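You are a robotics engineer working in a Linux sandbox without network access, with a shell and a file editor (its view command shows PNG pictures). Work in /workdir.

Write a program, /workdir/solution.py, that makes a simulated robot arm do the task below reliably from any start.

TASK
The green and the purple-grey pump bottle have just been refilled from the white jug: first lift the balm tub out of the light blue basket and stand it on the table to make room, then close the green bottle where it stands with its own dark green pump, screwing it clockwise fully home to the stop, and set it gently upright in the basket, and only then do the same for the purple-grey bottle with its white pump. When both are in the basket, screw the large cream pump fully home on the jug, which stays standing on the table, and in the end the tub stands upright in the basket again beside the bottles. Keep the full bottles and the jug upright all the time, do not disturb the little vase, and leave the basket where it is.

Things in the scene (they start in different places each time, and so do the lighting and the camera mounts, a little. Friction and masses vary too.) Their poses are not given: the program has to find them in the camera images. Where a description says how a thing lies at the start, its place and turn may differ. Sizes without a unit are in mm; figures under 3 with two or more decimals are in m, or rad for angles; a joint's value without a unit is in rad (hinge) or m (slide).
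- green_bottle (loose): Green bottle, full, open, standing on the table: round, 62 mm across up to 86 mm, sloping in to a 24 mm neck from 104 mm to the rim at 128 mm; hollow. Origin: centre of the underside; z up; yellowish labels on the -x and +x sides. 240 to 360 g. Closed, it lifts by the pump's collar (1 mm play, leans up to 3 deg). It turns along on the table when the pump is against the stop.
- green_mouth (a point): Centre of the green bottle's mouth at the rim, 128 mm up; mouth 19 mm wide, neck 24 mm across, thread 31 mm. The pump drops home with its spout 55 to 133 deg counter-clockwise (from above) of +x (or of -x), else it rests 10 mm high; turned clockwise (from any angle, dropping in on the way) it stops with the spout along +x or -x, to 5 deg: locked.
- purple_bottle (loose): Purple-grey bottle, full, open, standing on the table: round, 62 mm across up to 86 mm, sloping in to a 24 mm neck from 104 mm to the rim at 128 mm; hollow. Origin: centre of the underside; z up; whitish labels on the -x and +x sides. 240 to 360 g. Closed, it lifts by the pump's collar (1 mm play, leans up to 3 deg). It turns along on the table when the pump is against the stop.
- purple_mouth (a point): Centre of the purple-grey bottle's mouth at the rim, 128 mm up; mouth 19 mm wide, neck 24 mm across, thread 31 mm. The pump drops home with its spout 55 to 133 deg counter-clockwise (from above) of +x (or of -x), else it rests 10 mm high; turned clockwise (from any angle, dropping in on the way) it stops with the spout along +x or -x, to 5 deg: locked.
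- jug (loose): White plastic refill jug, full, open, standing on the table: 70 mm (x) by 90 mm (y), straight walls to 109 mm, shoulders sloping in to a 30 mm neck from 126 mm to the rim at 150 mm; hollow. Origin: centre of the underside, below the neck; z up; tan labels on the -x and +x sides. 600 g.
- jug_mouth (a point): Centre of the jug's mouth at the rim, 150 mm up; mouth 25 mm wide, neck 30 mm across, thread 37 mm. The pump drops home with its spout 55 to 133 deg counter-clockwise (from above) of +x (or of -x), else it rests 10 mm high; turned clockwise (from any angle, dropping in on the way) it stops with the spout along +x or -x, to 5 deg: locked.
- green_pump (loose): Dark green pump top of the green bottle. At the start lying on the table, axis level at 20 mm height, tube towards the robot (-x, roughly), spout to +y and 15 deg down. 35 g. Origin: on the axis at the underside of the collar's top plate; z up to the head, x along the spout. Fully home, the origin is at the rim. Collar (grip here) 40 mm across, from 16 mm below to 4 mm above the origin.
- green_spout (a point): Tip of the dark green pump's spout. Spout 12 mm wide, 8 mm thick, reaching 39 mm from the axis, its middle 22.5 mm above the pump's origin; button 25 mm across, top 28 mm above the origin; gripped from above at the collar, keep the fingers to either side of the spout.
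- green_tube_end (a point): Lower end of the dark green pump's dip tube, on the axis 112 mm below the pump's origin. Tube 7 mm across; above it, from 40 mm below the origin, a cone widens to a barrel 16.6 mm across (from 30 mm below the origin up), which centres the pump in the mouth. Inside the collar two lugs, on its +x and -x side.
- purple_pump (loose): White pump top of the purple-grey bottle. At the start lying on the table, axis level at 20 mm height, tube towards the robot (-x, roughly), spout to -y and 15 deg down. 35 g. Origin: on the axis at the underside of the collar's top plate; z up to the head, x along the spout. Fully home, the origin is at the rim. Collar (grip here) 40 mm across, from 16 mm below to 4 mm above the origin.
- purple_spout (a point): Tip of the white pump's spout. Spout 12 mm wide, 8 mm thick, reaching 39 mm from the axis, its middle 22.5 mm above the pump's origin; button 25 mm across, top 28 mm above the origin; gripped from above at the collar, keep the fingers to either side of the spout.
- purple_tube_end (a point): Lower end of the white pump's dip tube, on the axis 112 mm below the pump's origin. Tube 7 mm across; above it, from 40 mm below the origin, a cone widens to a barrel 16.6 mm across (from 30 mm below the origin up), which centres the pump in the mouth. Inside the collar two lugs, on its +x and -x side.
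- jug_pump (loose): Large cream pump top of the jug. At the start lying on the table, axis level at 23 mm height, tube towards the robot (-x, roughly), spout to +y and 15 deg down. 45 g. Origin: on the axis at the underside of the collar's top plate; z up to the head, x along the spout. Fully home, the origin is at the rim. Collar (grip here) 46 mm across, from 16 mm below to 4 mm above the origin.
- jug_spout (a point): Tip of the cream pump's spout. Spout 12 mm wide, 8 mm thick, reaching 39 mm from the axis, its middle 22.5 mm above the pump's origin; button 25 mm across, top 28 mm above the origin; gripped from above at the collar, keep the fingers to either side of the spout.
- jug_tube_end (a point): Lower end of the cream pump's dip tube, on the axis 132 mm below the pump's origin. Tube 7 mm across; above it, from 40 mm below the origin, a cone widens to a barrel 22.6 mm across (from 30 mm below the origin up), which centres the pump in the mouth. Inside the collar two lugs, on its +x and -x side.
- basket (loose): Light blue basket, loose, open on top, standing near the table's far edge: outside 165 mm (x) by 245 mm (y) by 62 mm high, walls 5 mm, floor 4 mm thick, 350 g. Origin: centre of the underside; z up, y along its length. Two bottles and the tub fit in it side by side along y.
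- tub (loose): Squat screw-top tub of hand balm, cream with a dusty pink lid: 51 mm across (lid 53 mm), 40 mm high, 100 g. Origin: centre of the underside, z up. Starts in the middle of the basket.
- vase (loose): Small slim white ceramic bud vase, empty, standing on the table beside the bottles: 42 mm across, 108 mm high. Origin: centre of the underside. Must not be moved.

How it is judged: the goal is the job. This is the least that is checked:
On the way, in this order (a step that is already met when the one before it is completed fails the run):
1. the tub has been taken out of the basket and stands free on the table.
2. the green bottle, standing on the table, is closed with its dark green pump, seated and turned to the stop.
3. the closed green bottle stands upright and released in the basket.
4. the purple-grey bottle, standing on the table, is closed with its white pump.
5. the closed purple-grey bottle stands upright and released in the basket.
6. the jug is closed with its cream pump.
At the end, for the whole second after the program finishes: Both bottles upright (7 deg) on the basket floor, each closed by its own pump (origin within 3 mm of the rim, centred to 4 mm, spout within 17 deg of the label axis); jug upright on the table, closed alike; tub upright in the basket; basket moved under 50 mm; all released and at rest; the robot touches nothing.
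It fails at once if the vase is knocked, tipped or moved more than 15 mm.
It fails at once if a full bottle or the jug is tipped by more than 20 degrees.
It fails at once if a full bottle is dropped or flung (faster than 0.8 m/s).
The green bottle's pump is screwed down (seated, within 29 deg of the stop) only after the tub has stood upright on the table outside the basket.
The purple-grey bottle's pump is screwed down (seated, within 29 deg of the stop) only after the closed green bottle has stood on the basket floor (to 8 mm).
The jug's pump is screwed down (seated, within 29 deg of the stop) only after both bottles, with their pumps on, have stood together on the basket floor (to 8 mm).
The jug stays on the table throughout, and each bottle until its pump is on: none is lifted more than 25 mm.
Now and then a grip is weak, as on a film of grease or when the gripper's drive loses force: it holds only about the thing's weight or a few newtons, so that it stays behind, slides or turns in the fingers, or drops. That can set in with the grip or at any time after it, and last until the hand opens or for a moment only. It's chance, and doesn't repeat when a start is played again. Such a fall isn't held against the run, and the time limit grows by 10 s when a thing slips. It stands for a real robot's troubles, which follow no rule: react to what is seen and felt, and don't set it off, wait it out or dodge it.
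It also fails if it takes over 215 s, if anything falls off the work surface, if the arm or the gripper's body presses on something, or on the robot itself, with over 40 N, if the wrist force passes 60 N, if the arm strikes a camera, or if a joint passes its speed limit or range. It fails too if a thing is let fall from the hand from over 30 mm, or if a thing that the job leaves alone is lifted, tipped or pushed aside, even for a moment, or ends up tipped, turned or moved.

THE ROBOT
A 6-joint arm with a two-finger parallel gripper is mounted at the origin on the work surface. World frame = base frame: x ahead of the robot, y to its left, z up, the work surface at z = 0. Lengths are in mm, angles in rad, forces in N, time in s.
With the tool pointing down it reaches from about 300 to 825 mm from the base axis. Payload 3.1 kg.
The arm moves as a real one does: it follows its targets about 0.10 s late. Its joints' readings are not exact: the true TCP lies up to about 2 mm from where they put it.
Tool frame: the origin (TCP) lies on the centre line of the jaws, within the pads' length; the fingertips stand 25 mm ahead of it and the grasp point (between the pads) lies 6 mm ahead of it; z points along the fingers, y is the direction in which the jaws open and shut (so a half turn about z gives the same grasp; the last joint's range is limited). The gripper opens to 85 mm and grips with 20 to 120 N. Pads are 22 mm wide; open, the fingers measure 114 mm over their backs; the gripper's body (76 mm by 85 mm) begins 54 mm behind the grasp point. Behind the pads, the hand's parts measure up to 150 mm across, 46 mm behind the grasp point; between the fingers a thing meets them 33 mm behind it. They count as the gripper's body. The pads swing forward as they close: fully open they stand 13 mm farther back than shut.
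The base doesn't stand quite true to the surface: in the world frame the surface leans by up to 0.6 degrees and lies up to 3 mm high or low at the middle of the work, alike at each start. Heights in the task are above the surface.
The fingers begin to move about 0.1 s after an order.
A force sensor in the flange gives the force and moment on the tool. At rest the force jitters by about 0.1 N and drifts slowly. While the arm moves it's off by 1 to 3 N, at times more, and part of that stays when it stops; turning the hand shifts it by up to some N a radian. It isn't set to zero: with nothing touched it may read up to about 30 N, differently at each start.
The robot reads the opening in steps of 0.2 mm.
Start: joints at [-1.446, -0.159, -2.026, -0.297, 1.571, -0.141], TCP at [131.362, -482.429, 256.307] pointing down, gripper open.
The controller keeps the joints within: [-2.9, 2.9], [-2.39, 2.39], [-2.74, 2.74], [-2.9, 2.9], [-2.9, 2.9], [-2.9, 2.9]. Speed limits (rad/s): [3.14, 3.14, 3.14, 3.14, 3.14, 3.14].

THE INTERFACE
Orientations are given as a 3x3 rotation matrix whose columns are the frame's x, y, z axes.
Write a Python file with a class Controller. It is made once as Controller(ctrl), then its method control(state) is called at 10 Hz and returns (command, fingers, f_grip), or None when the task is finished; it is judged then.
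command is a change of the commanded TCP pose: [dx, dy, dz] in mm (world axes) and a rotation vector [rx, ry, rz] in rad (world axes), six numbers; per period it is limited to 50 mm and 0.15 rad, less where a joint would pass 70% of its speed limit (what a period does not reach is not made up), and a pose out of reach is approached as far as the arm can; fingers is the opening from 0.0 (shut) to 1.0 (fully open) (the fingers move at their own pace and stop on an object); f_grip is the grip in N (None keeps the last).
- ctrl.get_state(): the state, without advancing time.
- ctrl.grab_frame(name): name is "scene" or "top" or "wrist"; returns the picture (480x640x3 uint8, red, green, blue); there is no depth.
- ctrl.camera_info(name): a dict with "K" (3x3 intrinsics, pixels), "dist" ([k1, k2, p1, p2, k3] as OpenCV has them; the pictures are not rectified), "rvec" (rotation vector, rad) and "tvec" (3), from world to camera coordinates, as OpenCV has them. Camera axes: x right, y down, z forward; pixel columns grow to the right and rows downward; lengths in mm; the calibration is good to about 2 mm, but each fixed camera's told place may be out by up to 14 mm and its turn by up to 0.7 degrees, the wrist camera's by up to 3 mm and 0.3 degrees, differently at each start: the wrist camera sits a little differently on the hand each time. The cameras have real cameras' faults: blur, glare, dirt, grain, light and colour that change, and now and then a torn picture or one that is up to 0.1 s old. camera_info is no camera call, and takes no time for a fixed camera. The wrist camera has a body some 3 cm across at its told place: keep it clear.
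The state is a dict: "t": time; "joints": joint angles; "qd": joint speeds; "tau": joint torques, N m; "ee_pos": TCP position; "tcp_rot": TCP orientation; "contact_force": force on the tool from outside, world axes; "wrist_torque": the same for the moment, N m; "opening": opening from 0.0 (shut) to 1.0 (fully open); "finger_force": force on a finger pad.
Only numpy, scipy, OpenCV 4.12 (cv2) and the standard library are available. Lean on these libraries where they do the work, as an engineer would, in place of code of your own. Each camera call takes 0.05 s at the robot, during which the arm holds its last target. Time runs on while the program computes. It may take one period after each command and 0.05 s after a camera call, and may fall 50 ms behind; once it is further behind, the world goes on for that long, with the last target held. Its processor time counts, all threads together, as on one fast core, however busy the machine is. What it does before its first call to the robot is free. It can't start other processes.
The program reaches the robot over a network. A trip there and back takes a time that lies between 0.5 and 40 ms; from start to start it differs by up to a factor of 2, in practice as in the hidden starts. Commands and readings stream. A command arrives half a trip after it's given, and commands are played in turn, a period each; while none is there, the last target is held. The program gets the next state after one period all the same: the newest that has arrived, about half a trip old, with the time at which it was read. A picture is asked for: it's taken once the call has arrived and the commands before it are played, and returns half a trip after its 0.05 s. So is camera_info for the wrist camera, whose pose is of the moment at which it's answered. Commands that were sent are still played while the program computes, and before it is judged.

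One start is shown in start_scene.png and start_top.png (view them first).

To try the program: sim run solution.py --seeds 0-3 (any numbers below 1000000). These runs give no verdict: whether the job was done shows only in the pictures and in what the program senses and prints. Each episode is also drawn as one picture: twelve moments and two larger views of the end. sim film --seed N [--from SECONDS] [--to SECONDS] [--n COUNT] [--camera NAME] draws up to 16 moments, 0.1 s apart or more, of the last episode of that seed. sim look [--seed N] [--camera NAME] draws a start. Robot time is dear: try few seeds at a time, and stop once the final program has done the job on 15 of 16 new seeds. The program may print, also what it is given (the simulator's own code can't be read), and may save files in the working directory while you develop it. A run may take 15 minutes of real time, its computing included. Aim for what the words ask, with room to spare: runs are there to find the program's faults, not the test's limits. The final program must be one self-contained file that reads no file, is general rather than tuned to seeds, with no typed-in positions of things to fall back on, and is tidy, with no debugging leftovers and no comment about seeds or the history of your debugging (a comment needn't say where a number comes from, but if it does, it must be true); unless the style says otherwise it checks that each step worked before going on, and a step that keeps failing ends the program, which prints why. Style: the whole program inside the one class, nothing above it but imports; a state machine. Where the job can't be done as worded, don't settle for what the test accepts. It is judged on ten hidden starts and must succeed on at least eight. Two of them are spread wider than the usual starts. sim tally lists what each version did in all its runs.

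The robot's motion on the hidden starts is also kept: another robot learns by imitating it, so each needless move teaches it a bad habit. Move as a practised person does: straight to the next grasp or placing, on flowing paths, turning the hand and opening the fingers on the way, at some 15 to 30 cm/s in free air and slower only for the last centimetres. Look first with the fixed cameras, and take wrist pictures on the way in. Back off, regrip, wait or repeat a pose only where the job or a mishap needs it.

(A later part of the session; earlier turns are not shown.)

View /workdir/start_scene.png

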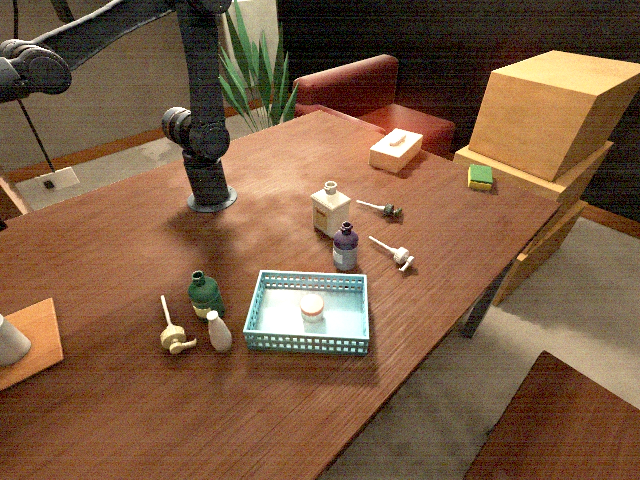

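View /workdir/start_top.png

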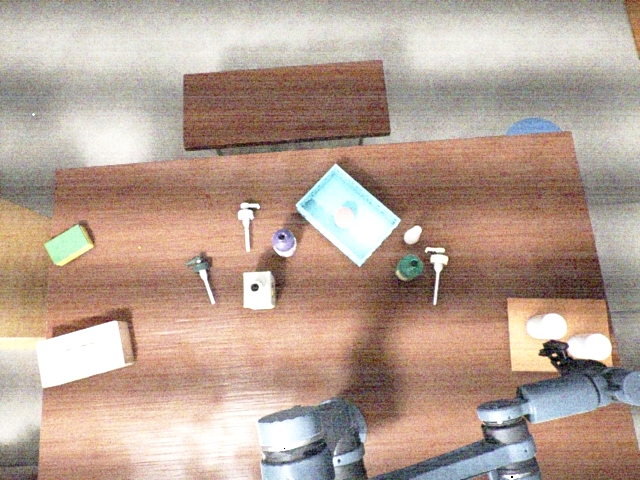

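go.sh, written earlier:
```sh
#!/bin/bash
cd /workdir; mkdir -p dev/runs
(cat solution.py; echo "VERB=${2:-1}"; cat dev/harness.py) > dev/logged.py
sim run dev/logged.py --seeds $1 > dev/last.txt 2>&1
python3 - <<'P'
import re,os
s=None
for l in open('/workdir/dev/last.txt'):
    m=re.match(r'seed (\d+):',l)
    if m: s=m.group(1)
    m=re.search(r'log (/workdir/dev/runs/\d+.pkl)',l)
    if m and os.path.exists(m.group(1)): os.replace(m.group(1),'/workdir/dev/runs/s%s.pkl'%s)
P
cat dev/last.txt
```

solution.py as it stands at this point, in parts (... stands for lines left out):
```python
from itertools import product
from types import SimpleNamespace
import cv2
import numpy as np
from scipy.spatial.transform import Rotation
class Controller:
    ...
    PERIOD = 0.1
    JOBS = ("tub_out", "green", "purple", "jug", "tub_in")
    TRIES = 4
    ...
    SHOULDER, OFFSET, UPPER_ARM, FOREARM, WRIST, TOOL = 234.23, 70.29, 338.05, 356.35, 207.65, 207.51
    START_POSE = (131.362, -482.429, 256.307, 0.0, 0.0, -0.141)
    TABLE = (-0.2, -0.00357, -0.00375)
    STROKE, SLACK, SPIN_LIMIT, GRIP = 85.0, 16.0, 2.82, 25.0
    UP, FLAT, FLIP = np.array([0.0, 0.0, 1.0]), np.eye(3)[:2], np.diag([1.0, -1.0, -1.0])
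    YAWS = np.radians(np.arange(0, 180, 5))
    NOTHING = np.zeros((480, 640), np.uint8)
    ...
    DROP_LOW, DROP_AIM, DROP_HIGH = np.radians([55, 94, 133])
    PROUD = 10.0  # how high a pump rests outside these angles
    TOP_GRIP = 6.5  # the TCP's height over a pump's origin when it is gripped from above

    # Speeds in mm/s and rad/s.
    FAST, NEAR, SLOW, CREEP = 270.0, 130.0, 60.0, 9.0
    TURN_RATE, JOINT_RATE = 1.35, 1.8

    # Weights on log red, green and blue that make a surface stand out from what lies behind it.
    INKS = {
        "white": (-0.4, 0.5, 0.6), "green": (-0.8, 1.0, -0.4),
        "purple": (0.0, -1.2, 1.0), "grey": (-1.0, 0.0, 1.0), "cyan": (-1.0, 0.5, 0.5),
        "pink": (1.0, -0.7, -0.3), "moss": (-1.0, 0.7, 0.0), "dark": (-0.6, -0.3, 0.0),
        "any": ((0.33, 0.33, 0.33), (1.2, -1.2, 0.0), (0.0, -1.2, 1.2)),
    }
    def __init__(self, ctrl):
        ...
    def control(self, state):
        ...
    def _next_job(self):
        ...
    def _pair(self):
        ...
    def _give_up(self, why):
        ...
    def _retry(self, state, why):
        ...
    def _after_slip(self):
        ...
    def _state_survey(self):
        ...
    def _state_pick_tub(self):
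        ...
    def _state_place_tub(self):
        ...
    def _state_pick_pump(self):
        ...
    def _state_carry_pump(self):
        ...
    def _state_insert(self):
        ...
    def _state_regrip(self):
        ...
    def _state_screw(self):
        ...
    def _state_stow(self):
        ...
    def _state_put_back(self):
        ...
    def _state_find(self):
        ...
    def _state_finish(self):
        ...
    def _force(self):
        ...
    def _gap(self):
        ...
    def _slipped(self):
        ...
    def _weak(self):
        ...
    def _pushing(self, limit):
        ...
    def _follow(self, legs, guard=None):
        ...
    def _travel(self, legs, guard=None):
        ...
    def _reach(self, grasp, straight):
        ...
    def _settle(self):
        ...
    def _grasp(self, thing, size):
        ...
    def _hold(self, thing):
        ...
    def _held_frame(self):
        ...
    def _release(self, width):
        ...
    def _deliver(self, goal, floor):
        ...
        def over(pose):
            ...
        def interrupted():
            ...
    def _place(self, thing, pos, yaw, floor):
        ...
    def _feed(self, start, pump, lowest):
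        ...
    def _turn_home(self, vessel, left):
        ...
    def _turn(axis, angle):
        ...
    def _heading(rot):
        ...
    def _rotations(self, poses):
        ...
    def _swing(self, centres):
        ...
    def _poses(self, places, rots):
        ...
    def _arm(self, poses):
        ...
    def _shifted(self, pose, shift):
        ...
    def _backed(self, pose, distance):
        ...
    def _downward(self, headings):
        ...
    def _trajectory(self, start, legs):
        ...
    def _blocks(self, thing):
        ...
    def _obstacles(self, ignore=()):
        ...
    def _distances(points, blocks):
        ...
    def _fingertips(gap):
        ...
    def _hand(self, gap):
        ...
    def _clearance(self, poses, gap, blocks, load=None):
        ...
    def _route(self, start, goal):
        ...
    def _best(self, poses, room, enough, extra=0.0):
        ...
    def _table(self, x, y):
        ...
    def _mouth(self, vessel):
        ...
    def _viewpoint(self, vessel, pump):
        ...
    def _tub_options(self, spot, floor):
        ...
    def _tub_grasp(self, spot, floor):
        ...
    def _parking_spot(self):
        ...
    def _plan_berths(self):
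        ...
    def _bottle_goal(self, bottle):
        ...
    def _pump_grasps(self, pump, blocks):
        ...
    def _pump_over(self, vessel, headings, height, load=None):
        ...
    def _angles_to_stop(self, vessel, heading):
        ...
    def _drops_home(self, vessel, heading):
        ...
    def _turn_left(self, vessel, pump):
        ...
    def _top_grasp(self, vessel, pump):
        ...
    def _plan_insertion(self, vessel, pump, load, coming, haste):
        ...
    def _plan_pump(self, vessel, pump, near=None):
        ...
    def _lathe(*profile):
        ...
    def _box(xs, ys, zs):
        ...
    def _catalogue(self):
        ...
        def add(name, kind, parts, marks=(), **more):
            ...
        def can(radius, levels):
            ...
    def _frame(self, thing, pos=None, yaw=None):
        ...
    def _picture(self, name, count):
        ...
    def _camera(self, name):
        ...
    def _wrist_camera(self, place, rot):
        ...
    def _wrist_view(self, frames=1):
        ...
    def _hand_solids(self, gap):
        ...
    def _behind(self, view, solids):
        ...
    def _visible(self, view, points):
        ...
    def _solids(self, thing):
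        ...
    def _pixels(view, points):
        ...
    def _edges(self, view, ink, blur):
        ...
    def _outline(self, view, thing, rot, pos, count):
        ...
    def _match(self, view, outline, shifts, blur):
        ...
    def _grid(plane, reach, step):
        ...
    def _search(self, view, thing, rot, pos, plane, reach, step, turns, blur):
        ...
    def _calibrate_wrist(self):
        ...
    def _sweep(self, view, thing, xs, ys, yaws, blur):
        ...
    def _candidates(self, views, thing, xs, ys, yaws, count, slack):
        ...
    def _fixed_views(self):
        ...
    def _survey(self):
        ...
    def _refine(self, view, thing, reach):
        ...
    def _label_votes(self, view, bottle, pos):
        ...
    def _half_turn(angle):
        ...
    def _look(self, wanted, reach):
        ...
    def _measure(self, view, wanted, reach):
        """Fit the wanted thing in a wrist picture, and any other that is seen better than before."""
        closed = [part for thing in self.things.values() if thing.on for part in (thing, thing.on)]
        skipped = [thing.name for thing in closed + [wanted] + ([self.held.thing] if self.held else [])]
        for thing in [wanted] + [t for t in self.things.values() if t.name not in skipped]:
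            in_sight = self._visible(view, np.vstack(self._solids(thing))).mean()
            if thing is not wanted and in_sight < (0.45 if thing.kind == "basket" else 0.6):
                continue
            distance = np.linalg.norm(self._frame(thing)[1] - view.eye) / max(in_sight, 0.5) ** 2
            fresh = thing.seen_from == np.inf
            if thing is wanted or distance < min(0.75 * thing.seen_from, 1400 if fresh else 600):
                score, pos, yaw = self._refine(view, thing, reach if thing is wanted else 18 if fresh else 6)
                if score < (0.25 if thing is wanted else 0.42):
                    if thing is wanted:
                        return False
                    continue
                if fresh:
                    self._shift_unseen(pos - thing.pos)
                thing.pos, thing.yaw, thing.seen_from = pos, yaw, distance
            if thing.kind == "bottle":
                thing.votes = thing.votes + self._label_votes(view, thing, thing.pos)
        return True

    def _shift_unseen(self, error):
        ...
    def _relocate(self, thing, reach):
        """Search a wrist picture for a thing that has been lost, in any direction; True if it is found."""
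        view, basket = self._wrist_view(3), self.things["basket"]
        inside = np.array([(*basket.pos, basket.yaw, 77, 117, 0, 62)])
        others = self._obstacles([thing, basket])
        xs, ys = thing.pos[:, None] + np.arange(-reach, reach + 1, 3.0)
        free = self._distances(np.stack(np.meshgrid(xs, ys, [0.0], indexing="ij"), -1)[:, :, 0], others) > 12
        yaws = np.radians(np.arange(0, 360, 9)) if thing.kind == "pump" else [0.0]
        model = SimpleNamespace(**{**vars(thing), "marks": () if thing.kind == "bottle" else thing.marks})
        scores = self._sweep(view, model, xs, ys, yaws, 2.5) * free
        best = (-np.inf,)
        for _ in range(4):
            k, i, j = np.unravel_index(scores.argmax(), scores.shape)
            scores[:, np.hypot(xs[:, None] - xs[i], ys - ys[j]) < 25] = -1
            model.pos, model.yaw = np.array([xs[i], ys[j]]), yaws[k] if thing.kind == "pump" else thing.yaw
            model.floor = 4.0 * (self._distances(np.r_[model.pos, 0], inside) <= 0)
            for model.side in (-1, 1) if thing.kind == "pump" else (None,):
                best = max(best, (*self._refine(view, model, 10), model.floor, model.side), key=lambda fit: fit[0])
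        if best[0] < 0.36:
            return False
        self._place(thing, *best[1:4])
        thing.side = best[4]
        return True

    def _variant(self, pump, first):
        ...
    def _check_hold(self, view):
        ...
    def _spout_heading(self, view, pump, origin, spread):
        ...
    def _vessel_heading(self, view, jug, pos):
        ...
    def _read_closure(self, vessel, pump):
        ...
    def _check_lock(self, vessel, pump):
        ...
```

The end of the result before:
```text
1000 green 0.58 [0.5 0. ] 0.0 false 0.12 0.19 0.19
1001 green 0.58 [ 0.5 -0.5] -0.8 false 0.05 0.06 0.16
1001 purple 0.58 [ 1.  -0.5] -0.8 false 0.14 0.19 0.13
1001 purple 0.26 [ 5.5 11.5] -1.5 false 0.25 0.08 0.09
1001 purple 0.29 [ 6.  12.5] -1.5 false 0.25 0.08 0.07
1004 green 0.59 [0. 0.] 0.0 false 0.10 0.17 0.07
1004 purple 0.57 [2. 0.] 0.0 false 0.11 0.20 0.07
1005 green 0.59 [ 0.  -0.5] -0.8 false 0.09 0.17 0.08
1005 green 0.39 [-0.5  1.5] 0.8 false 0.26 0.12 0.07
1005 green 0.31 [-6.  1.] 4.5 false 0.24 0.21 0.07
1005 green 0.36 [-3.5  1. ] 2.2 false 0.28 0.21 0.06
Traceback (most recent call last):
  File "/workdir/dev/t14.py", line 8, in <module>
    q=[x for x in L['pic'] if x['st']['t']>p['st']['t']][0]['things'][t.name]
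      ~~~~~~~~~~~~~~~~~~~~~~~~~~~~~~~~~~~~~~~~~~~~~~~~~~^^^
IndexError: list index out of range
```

```bash
cd /workdir; python3 - <<'E'
s=open('solution.py').read()
def rep(a,b):
    global s
    assert a in s,a
    s=s.replace(a,b)
rep('if score < (0.25 if thing is wanted else 0.42):','if score < self.LEAST_MATCH[thing.kind] + (0.0 if thing is wanted else 0.06):')
rep('if best[0] < 0.36:','if best[0] < self.LEAST_MATCH[thing.kind] + 0.04:')
rep('''    # Weights on log''','''    # The least match at which a thing counts as seen by the wrist camera.
    LEAST_MATCH = {"pump": 0.37, "bottle": 0.35, "jug": 0.27, "tub": 0.35, "basket": 0.4, "vase": 0.45}

    # Weights on log''')
open('solution.py','w').write(s)
E
time dev/go.sh 0,1,4,5
```

```text
seed 0: ran (43.06 s, 1.65 s of it while the program computed)
  peaks (forces smoothed over 0.04 s; joint_speed as a share of its limit): {'wrist_N': 8.28, 'joint_speed': 0.5}
  printed:
    log /workdir/dev/runs/1799222587056759159.pkl
    0.0 survey
    2.0 pick_tub
        fit tub 0.63 d=[-5.   0.5] 0.0
        fit basket 0.67 d=[ 0.5 -1. ] 0.0
        fit green_pump 0.60 d=[-5.5 -0.5] 0.8
    7.5 place_tub
        plan tilt 28 roll 0 head 348 room 17.0 high 0.2
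    10.6 pick_pump
        fit green_pump 0.48 d=[ 1.5 -2. ] -0.8
        fit purple_pump 0.27 d=[-5.5 -4.5] 0.0
        plan tilt 28 roll 0 head 348 room 20.0 high 0.2
    14.6 carry_pump
        hold 0.43 0.42 2 [0. 0. 0.]
        fit green 0.71 d=[-1. -5.] 0.0
        fit purple 0.74 d=[ 4.  -2.5] 0.0
        fit jug 0.26 d=[  7.  -11.5] -1.5
        fit jug_pump 0.39 d=[1.5 4. ] 2.2
        fit vase 0.73 d=[7. 2.] 0.0
    17.6 insert
        drops True [92. 87. 82. 77.]
    22.3 regrip
        closure True d=[-4.5  0.8] proud 0->0 dyaw -4 angle [83. 78.] left 93
    26.0 screw
        lock True 0.53 dyaw -0 angle [-26.  59.  54.]
    28.0 stow
    31.7 s, stow: the green was not felt to touch down; going on with find
    31.7 find
        fit green 0.50 d=[-0.5  1.5] 0.0
        fit green 0.26 d=[  5.5 -10. ] 0.0
        fit green 0.20 d=[-0.5  1.5] 0.0
        fit green 0.31 d=[ 2. -4.] 0.0
    33.0 regrip
        closure False d=[0. 0.] proud 0->0 dyaw 0 angle [145.  50.  45.] left 0
    34.3 s, regrip: cannot see the green_pump on the green; going on with find
    34.3 find
        fit green 0.52 d=[ 0. -2.] 0.0
        fit green 0.29 d=[ 1.5 -2.5] 0.0
        fit green 0.23 d=[1.  2.5] 0.0
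        fit green 0.15 d=[ 1. -1.] 0.0
    35.5 regrip
        closure False d=[0. 0.] proud 0->0 dyaw 0 angle [145.  50.  45.] left 0
    36.7 s, regrip: cannot see the green_pump on the green; going on with find
    36.7 find
        fit green 0.50 d=[ 6. -6.] 0.0
        fit green 0.28 d=[ 2. -2.] 0.0
        fit green 0.23 d=[-11.  12.] 0.0
        fit green 0.13 d=[-5.5 -6.5] 0.0
    37.9 regrip
        closure False d=[0. 0.] proud 0->0 dyaw 0 angle [145.  50.  45.] left 0
    39.1 s, regrip: cannot see the green_pump on the green; going on with find
    39.1 find
        fit green 0.50 d=[-1. -1.] 0.0
        fit green 0.29 d=[4. 2.] 0.0
        fit green 0.24 d=[0.  0.5] 0.0
        fit green 0.15 d=[ 7.5 -1. ] 0.0
    40.3 regrip
        closure False d=[0. 0.] proud 0->0 dyaw 0 angle [145.  50.  45.] left 0
    Stopped at 41.5 s in regrip: cannot see the green_pump on the green; the step has failed 4 times
    41.5 done
    END 41.5 jobs left ['green', 'purple', 'jug', 'tub_in']
seed 1: ran (115.37 s, 4.77 s of it while the program computed)
  peaks (forces smoothed over 0.04 s; joint_speed as a share of its limit): {'wrist_N': 43.73, 'joint_speed': 0.56}
  printed:
    log /workdir/dev/runs/1799222587007959616.pkl
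    0.0 survey
    2.8 pick_tub
        fit tub 0.87 d=[ 6.  -9.5] 0.0
        fit basket 0.78 d=[3.5 1. ] 0.8
        fit green_pump 0.37 d=[-3.5 -4.5] 0.0
        fit purple_pump 0.37 d=[-7.5 -0.5] 0.8
    8.2 place_tub
        plan tilt 28 roll 0 head 162 room 14.0 high 0.3
    12.0 pick_pump
        fit green_pump 0.60 d=[-4.5 -5. ] 0.7
        plan tilt 28 roll 0 head 162 room 17.0 high 0.3
    15.7 carry_pump
        hold 0.43 0.43 0 [-0. -0.  1.]
        fit green 0.79 d=[-0.5 -0.5] 0.0
        fit purple 0.57 d=[-0.5  0.5] 0.0
        fit jug 0.36 d=[-3.   3.5] 0.0
        fit jug_pump 0.71 d=[-1.5  5.5] 1.5
        fit purple_pump 0.72 d=[-1.5  4. ] 2.3
    18.1 insert
        drops True [97. 92. 87. 82.]
    23.0 regrip
        closure True d=[-0.8 -0.8] proud 0->0 dyaw 0 angle [92. 87. 62.] left 97
    26.6 screw
        lock True 0.43 dyaw -0 angle [-1. -6.]
    28.7 stow
        plan tilt 36 roll 0 head 144 room 34.0 high 0.5
    32.5 pick_pump
        fit purple_pump 0.60 d=[-2.5 -4.5] -0.7
        fit jug_pump 0.47 d=[-3.5 -6.5] -3.0
        plan tilt 36 roll 0 head 144 room 32.0 high 0.5
    36.3 carry_pump
        hold 0.23 0.29 18 [ 8.  0. -7.]
        hold moved [ 7.7  0.  -7.3] [ 0. 18.  0.]
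        fit purple 0.76 d=[-1.5 -0.5] 0.0
        fit vase 0.89 d=[-0.5  0. ] 0.0
    39.2 insert
        drops True [102.  97.]
    63.4 regrip
        closure False d=[0. 0.] proud 10->10 dyaw 0 angle [97.] left 102
    66.1 s, regrip: cannot see the purple_pump on the purple; going on with find
    66.1 find
        fit purple_pump 0.75 d=[2.  3.5] 3.0
        fit purple_pump 0.67 d=[2.  3.5] 3.0
        fit purple_pump 0.54 d=[  4.5 -11.5] 2.2
        fit purple_pump 0.53 d=[  5.5 -12.5] 2.3
        fit purple_pump 0.43 d=[-3.  12.5] -5.2
        fit purple_pump 0.43 d=[-3.  12.5] -5.2
        fit purple_pump 0.41 d=[2.  9.5] 4.5
        fit purple_pump 0.42 d=[1. 9.] 3.8
        plan tilt 20 roll 4 head 150 room 7.0 high 1.3
    67.3 pick_pump
        fit purple_pump 0.69 d=[ 0.  -0.5] 0.0
        plan tilt 20 roll 4 head 150 room 7.0 high 1.3
    71.8 s, pick_pump: the hand met something on the way to the purple_pump; going on with pick_pump
        plan tilt 28 roll 4 head 138 room 3.0 high 0.2
        fit purple_pump 0.71 d=[-0.5  0.5] -1.5
        plan tilt 28 roll 4 head 138 room 3.0 high 0.2
    75.1 s, pick_pump: the hand met something on the way to the purple_pump; going on with pick_pump
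        plan tilt 12 roll 4 head 0 room 11.0 high 3.5
        fit purple_pump 0.70 d=[1. 0.] 1.5
        plan tilt 12 roll 4 head 0 room 11.0 high 3.5
    78.6 s, pick_pump: the hand met something on the way to the purple_pump; going on with pick_pump
        plan tilt 12 roll 2 head 0 room 4.0 high 3.5
        fit purple_pump 0.71 d=[0. 0.] -0.8
        plan tilt 12 roll 2 head 0 room 4.0 high 3.5
    81.0 carry_pump
        hold 0.14 0.29 4 [-9. -0. -1.]
        hold moved [-9.1 -0.  -1.2] [-0.  4.  0.]
        fit purple 0.63 d=[-8.   1.5] 0.0
    84.4 insert
        drops False [174. 169.]
    87.1 s, insert: the purple_pump stuck 70 mm over the rim; going on with carry_pump
    87.1 carry_pump
        hold 0.11 0.23 -10 [ 9. -0.  8.]
        hold moved [ 9.2 -0.   8.4] [ -0. -10.  -0.]
        fit purple 0.64 d=[-1.   0.5] 0.0
    89.1 insert
        drops False [144. 139.]
    91.5 s, insert: the purple_pump stuck 103 mm over the rim; going on with carry_pump
    91.5 carry_pump
        hold 0.26 0.42 6 [ 4.  0. -3.]
        hold moved [ 4.4  0.  -2.7] [-0.  6.  0.]
        fit purple 0.00 d=[-22.5 -22.5] 0.0
    92.5 s, carry_pump: cannot see the purple; going on with carry_pump
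        hold 0.39 0.39 2 [-1.  0.  2.]
        hold moved [-0.7  0.   2.2] [ 0.  1. -0.]
        fit purple 0.49 d=[ 1. -1.] 0.0
    93.7 insert
        drops False [156. 151.]
    96.0 s, insert: the purple_pump stuck 74 mm over the rim; going on with carry_pump
    96.0 carry_pump
        hold 0.06 0.38 -3 [ 7. -0. -3.]
        hold moved [ 6.8 -0.  -3.3] [-0. -3.  0.]
        fit purple 0.59 d=[-1.5  0. ] 0.0
    98.0 insert
        drops False [150. 145.]
    101.7 regrip
        closure False d=[0. 0.] proud 10->10 dyaw 0 angle [145.] left 150
    104.1 s, regrip: cannot see the purple_pump on the purple; going on with find
    104.1 find
        fit purple_pump 0.23 d=[2.5 3.5] -3.8
        fit purple_pump 0.23 d=[3.5 4.5] -3.8
        fit purple_pump 0.25 d=[0. 2.] -0.8
        fit purple_pump 0.21 d=[0. 4.] -2.3
        fit purple_pump 0.17 d=[-2.   5.5] -9.0
        fit purple_pump 0.19 d=[ 2.5 12. ] -10.5
        fit purple_pump 0.24 d=[9. 9.] -6.7
        fit purple_pump 0.19 d=[10.  9.] -6.7
    105.3 s, find: cannot find the purple_pump; going on with find
        fit purple_pump 0.32 d=[-8.5  5. ] -3.7
        fit purple_pump 0.32 d=[-10.5   5. ] -3.7
        fit purple_pump 0.23 d=[ 0.5 -4. ] -3.8
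        fit purple_pump 0.23 d=[ 1. -4.] -3.8
        fit purple_pump 0.14 d=[ 4.5 -7.5] 6.7
        fit purple_pump 0.15 d=[ 4.5 -7.5] 6.7
        fit purple_pump 0.10 d=[-12.  -11.5] 3.0
        fit purple_pump 0.06 d=[-11.5  -9.5] 0.8
    106.7 s, find: cannot find the purple_pump; going on with find
        fit purple_pump 0.30 d=[-10.   -7.5] 3.0
        fit purple_pump 0.27 d=[-11.  -7.] 3.8
        fit purple_pump 0.23 d=[-0.5 -1.5] -0.8
        fit purple_pump 0.23 d=[ 0.5 -6. ] 0.0
        fit purple_pump 0.13 d=[ 5.  -6.5] 6.7
        fit purple_pump 0.12 d=[ 5.  -6.5] 6.7
        fit purple_pump 0.24 d=[3.5 1.5] 3.0
        fit purple_pump 0.20 d=[  4. -12.] 3.0
    108.3 s, find: cannot find the purple_pump; going on with find
        fit purple_pump 0.27 d=[-5.5  6. ] -11.2
        fit purple_pump 0.25 d=[-8.5 -0.5] -11.2
        fit purple_pump 0.28 d=[-4.5 -3.5] 3.8
        fit purple_pump 0.33 d=[-4.  -0.5] 2.2
        fit purple_pump 0.62 d=[12.5  4. ] 2.2
        fit purple_pump 0.62 d=[12.5  4. ] 2.2
        fit purple_pump 0.20 d=[  2.5 -10.5] 0.8
        fit purple_pump 0.20 d=[  2. -12.] 0.8
        plan tilt 20 roll 4 head 150 room -3.0 high 1.3
    110.0 pick_pump
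        fit purple_pump 0.11 d=[-15.5 -23.5] 11.2
    Stopped at 113.7 s in pick_pump: cannot see the purple_pump; the step has failed 4 times
    113.7 done
    END 113.7 jobs left ['purple', 'jug', 'tub_in']
seed 4: ran (82.27 s, 2.12 s of it while the program computed)
  peaks (forces smoothed over 0.04 s; joint_speed as a share of its limit): {'wrist_N': 11.68, 'joint_speed': 0.66}
  printed:
    log /workdir/dev/runs/1799222587628575648.pkl
    0.0 survey
    2.5 pick_tub
        fit tub 0.88 d=[12.  0.] 0.0
        fit basket 0.74 d=[-3.5 -2.5] 0.0
    7.7 place_tub
        plan tilt 28 roll 1 head 24 room 14.0 high 0.1
    11.1 pick_pump
        fit green_pump 0.60 d=[-7.5  2.5] 1.5
        fit purple_pump 0.69 d=[-4.5  2.5] 1.5
        plan tilt 28 roll 0 head 18 room 10.0 high 0.1
    15.4 carry_pump
        hold 0.38 0.37 2 [ 2.  0. -2.]
        fit green 0.67 d=[ 4.5 -1. ] 0.0
        fit jug_pump 0.26 d=[  5.5 -12. ] -0.8
        fit vase 0.55 d=[ 2.5 -7.5] 0.0
    17.8 insert
        drops True [81. 76.]
    22.6 regrip
        closure True d=[0.  0.8] proud 0->0 dyaw -0 angle [81. 76.] left 86
    26.4 screw
        lock True 0.42 dyaw -0 angle [-1.]
    28.3 stow
        plan tilt 36 roll 2 head 270 room 35.0 high 2.5
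    31.7 pick_pump
        fit purple_pump 0.56 d=[ 1.  -2.5] -0.7
        plan tilt 36 roll 0 head 276 room 36.0 high 1.6
    36.9 carry_pump
        hold 0.44 0.45 -3 [-1. -0. -1.]
        fit purple 0.69 d=[1.  2.5] 0.0
    39.0 insert
        drops True [86. 81. 76. 71. 66. 61.]
    43.9 regrip
        closure True d=[ 0.8 -0.8] proud 0->0 dyaw -4 angle [67.] left 77
    48.0 screw
        lock True 0.20 dyaw 0 angle [-1.]
    49.8 stow
        plan tilt 36 roll 0 head 180 room 38.0 high 1.5
    53.5 pick_pump
        fit jug_pump 0.62 d=[ 3. -2.] 2.2
        plan tilt 36 roll 0 head 180 room 38.0 high 1.5
    57.5 carry_pump
        hold 0.41 0.42 14 [ 5.  0. -4.]
        fit jug 0.76 d=[ 5.  -2.5] -0.8
    60.1 insert
        drops True [65.]
    64.9 regrip
        closure True d=[-2.2  1.5] proud 0->0 dyaw 0 angle [65.] left 65
    69.1 screw
        lock True 0.21 dyaw 0 angle [-1.]
    71.0 pick_tub
        fit tub 0.43 d=[2.  0.5] 0.0
    75.3 place_tub
    79.3 finish
        fit tub 0.85 d=[ 4.5 -3. ] 0.0
    Done at 80.7 s
    80.7 done
    END 80.7 jobs left []
seed 5: stopped at 68.89 s: the arm or the gripper's body pressed on something with over 40 N (arm upper on table_c0) (68.89 s, 1.97 s of it while the program computed)
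  peaks (forces smoothed over 0.04 s; joint_speed as a share of its limit): {'wrist_N': 17.47, 'joint_speed': 0.66}
  printed:
    log /workdir/dev/runs/1799222588128773761.pkl
    0.0 survey
    2.3 pick_tub
        fit tub 0.88 d=[1.  4.5] 0.0
        fit basket 0.77 d=[5.5 1. ] 0.0
        fit purple_pump 0.58 d=[-6.5 -1.5] -0.8
    7.3 place_tub
        plan tilt 36 roll 2 head 108 room 15.0 high 0.2
    10.7 pick_pump
        fit green_pump 0.60 d=[-2.   2.5] 2.2
        plan tilt 36 roll 2 head 108 room 14.0 high 0.2
    14.9 carry_pump
        hold 0.37 0.37 0 [-1. -0. -0.]
        fit green 0.72 d=[ 1.5 -2.5] 0.0
        fit jug_pump 0.29 d=[-5.  5.] -0.8
    17.9 insert
        drops True [109. 104.]
    22.6 regrip
        closure True d=[ 0.  -0.8] proud 0->0 dyaw 4 angle [103.] left 113
    26.1 screw
        lock True 0.34 dyaw -0 angle [114.  -1.  -6.]
    28.4 stow
        plan tilt 36 roll 0 head 138 room 36.0 high 0.5
    31.7 pick_pump
        fit purple_pump 0.58 d=[ 0.5 -3. ] -0.8
        plan tilt 36 roll 0 head 138 room 36.0 high 0.5
    35.4 carry_pump
        hold 0.40 0.42 3 [ 0. -0. -0.]
        fit purple 0.79 d=[-2. -5.] 0.0
        fit vase 0.89 d=[ 0.  -3.5] 0.0
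    38.8 insert
        drops True [102.  97.  92.  87.  82.  77.]
    43.5 regrip
        closure True d=[0.8 0.8] proud 0->0 dyaw 4 angle [86.] left 121
    47.5 screw
        lock True 0.20 dyaw 0 angle [-1.]
    49.9 stow
        plan tilt 36 roll 0 head 312 room 39.0 high 1.1
    53.3 pick_pump
        fit jug_pump 0.60 d=[-7. -1.] 0.0
        plan tilt 36 roll 0 head 312 room 39.0 high 1.1
    58.2 carry_pump
        hold 0.28 0.37 9 [-1. -0.  8.]
        hold moved [-0.6 -0.   8.3] [ 0.  9. -0.]
        fit jug 0.68 d=[-3.  0.] 0.0
    61.1 insert
        drops True [115.]
    65.2 regrip
seed 0 drawn, picture: /workdir/pics/film_46_0.png
seed 1 drawn, picture: /workdir/pics/film_46_1.png
seed 4 drawn, picture: /workdir/pics/film_46_4.png
seed 5 drawn, picture: /workdir/pics/film_46_5.png
4 run

real	7m36.644s
user	0m0.189s
sys	0m0.056s
```

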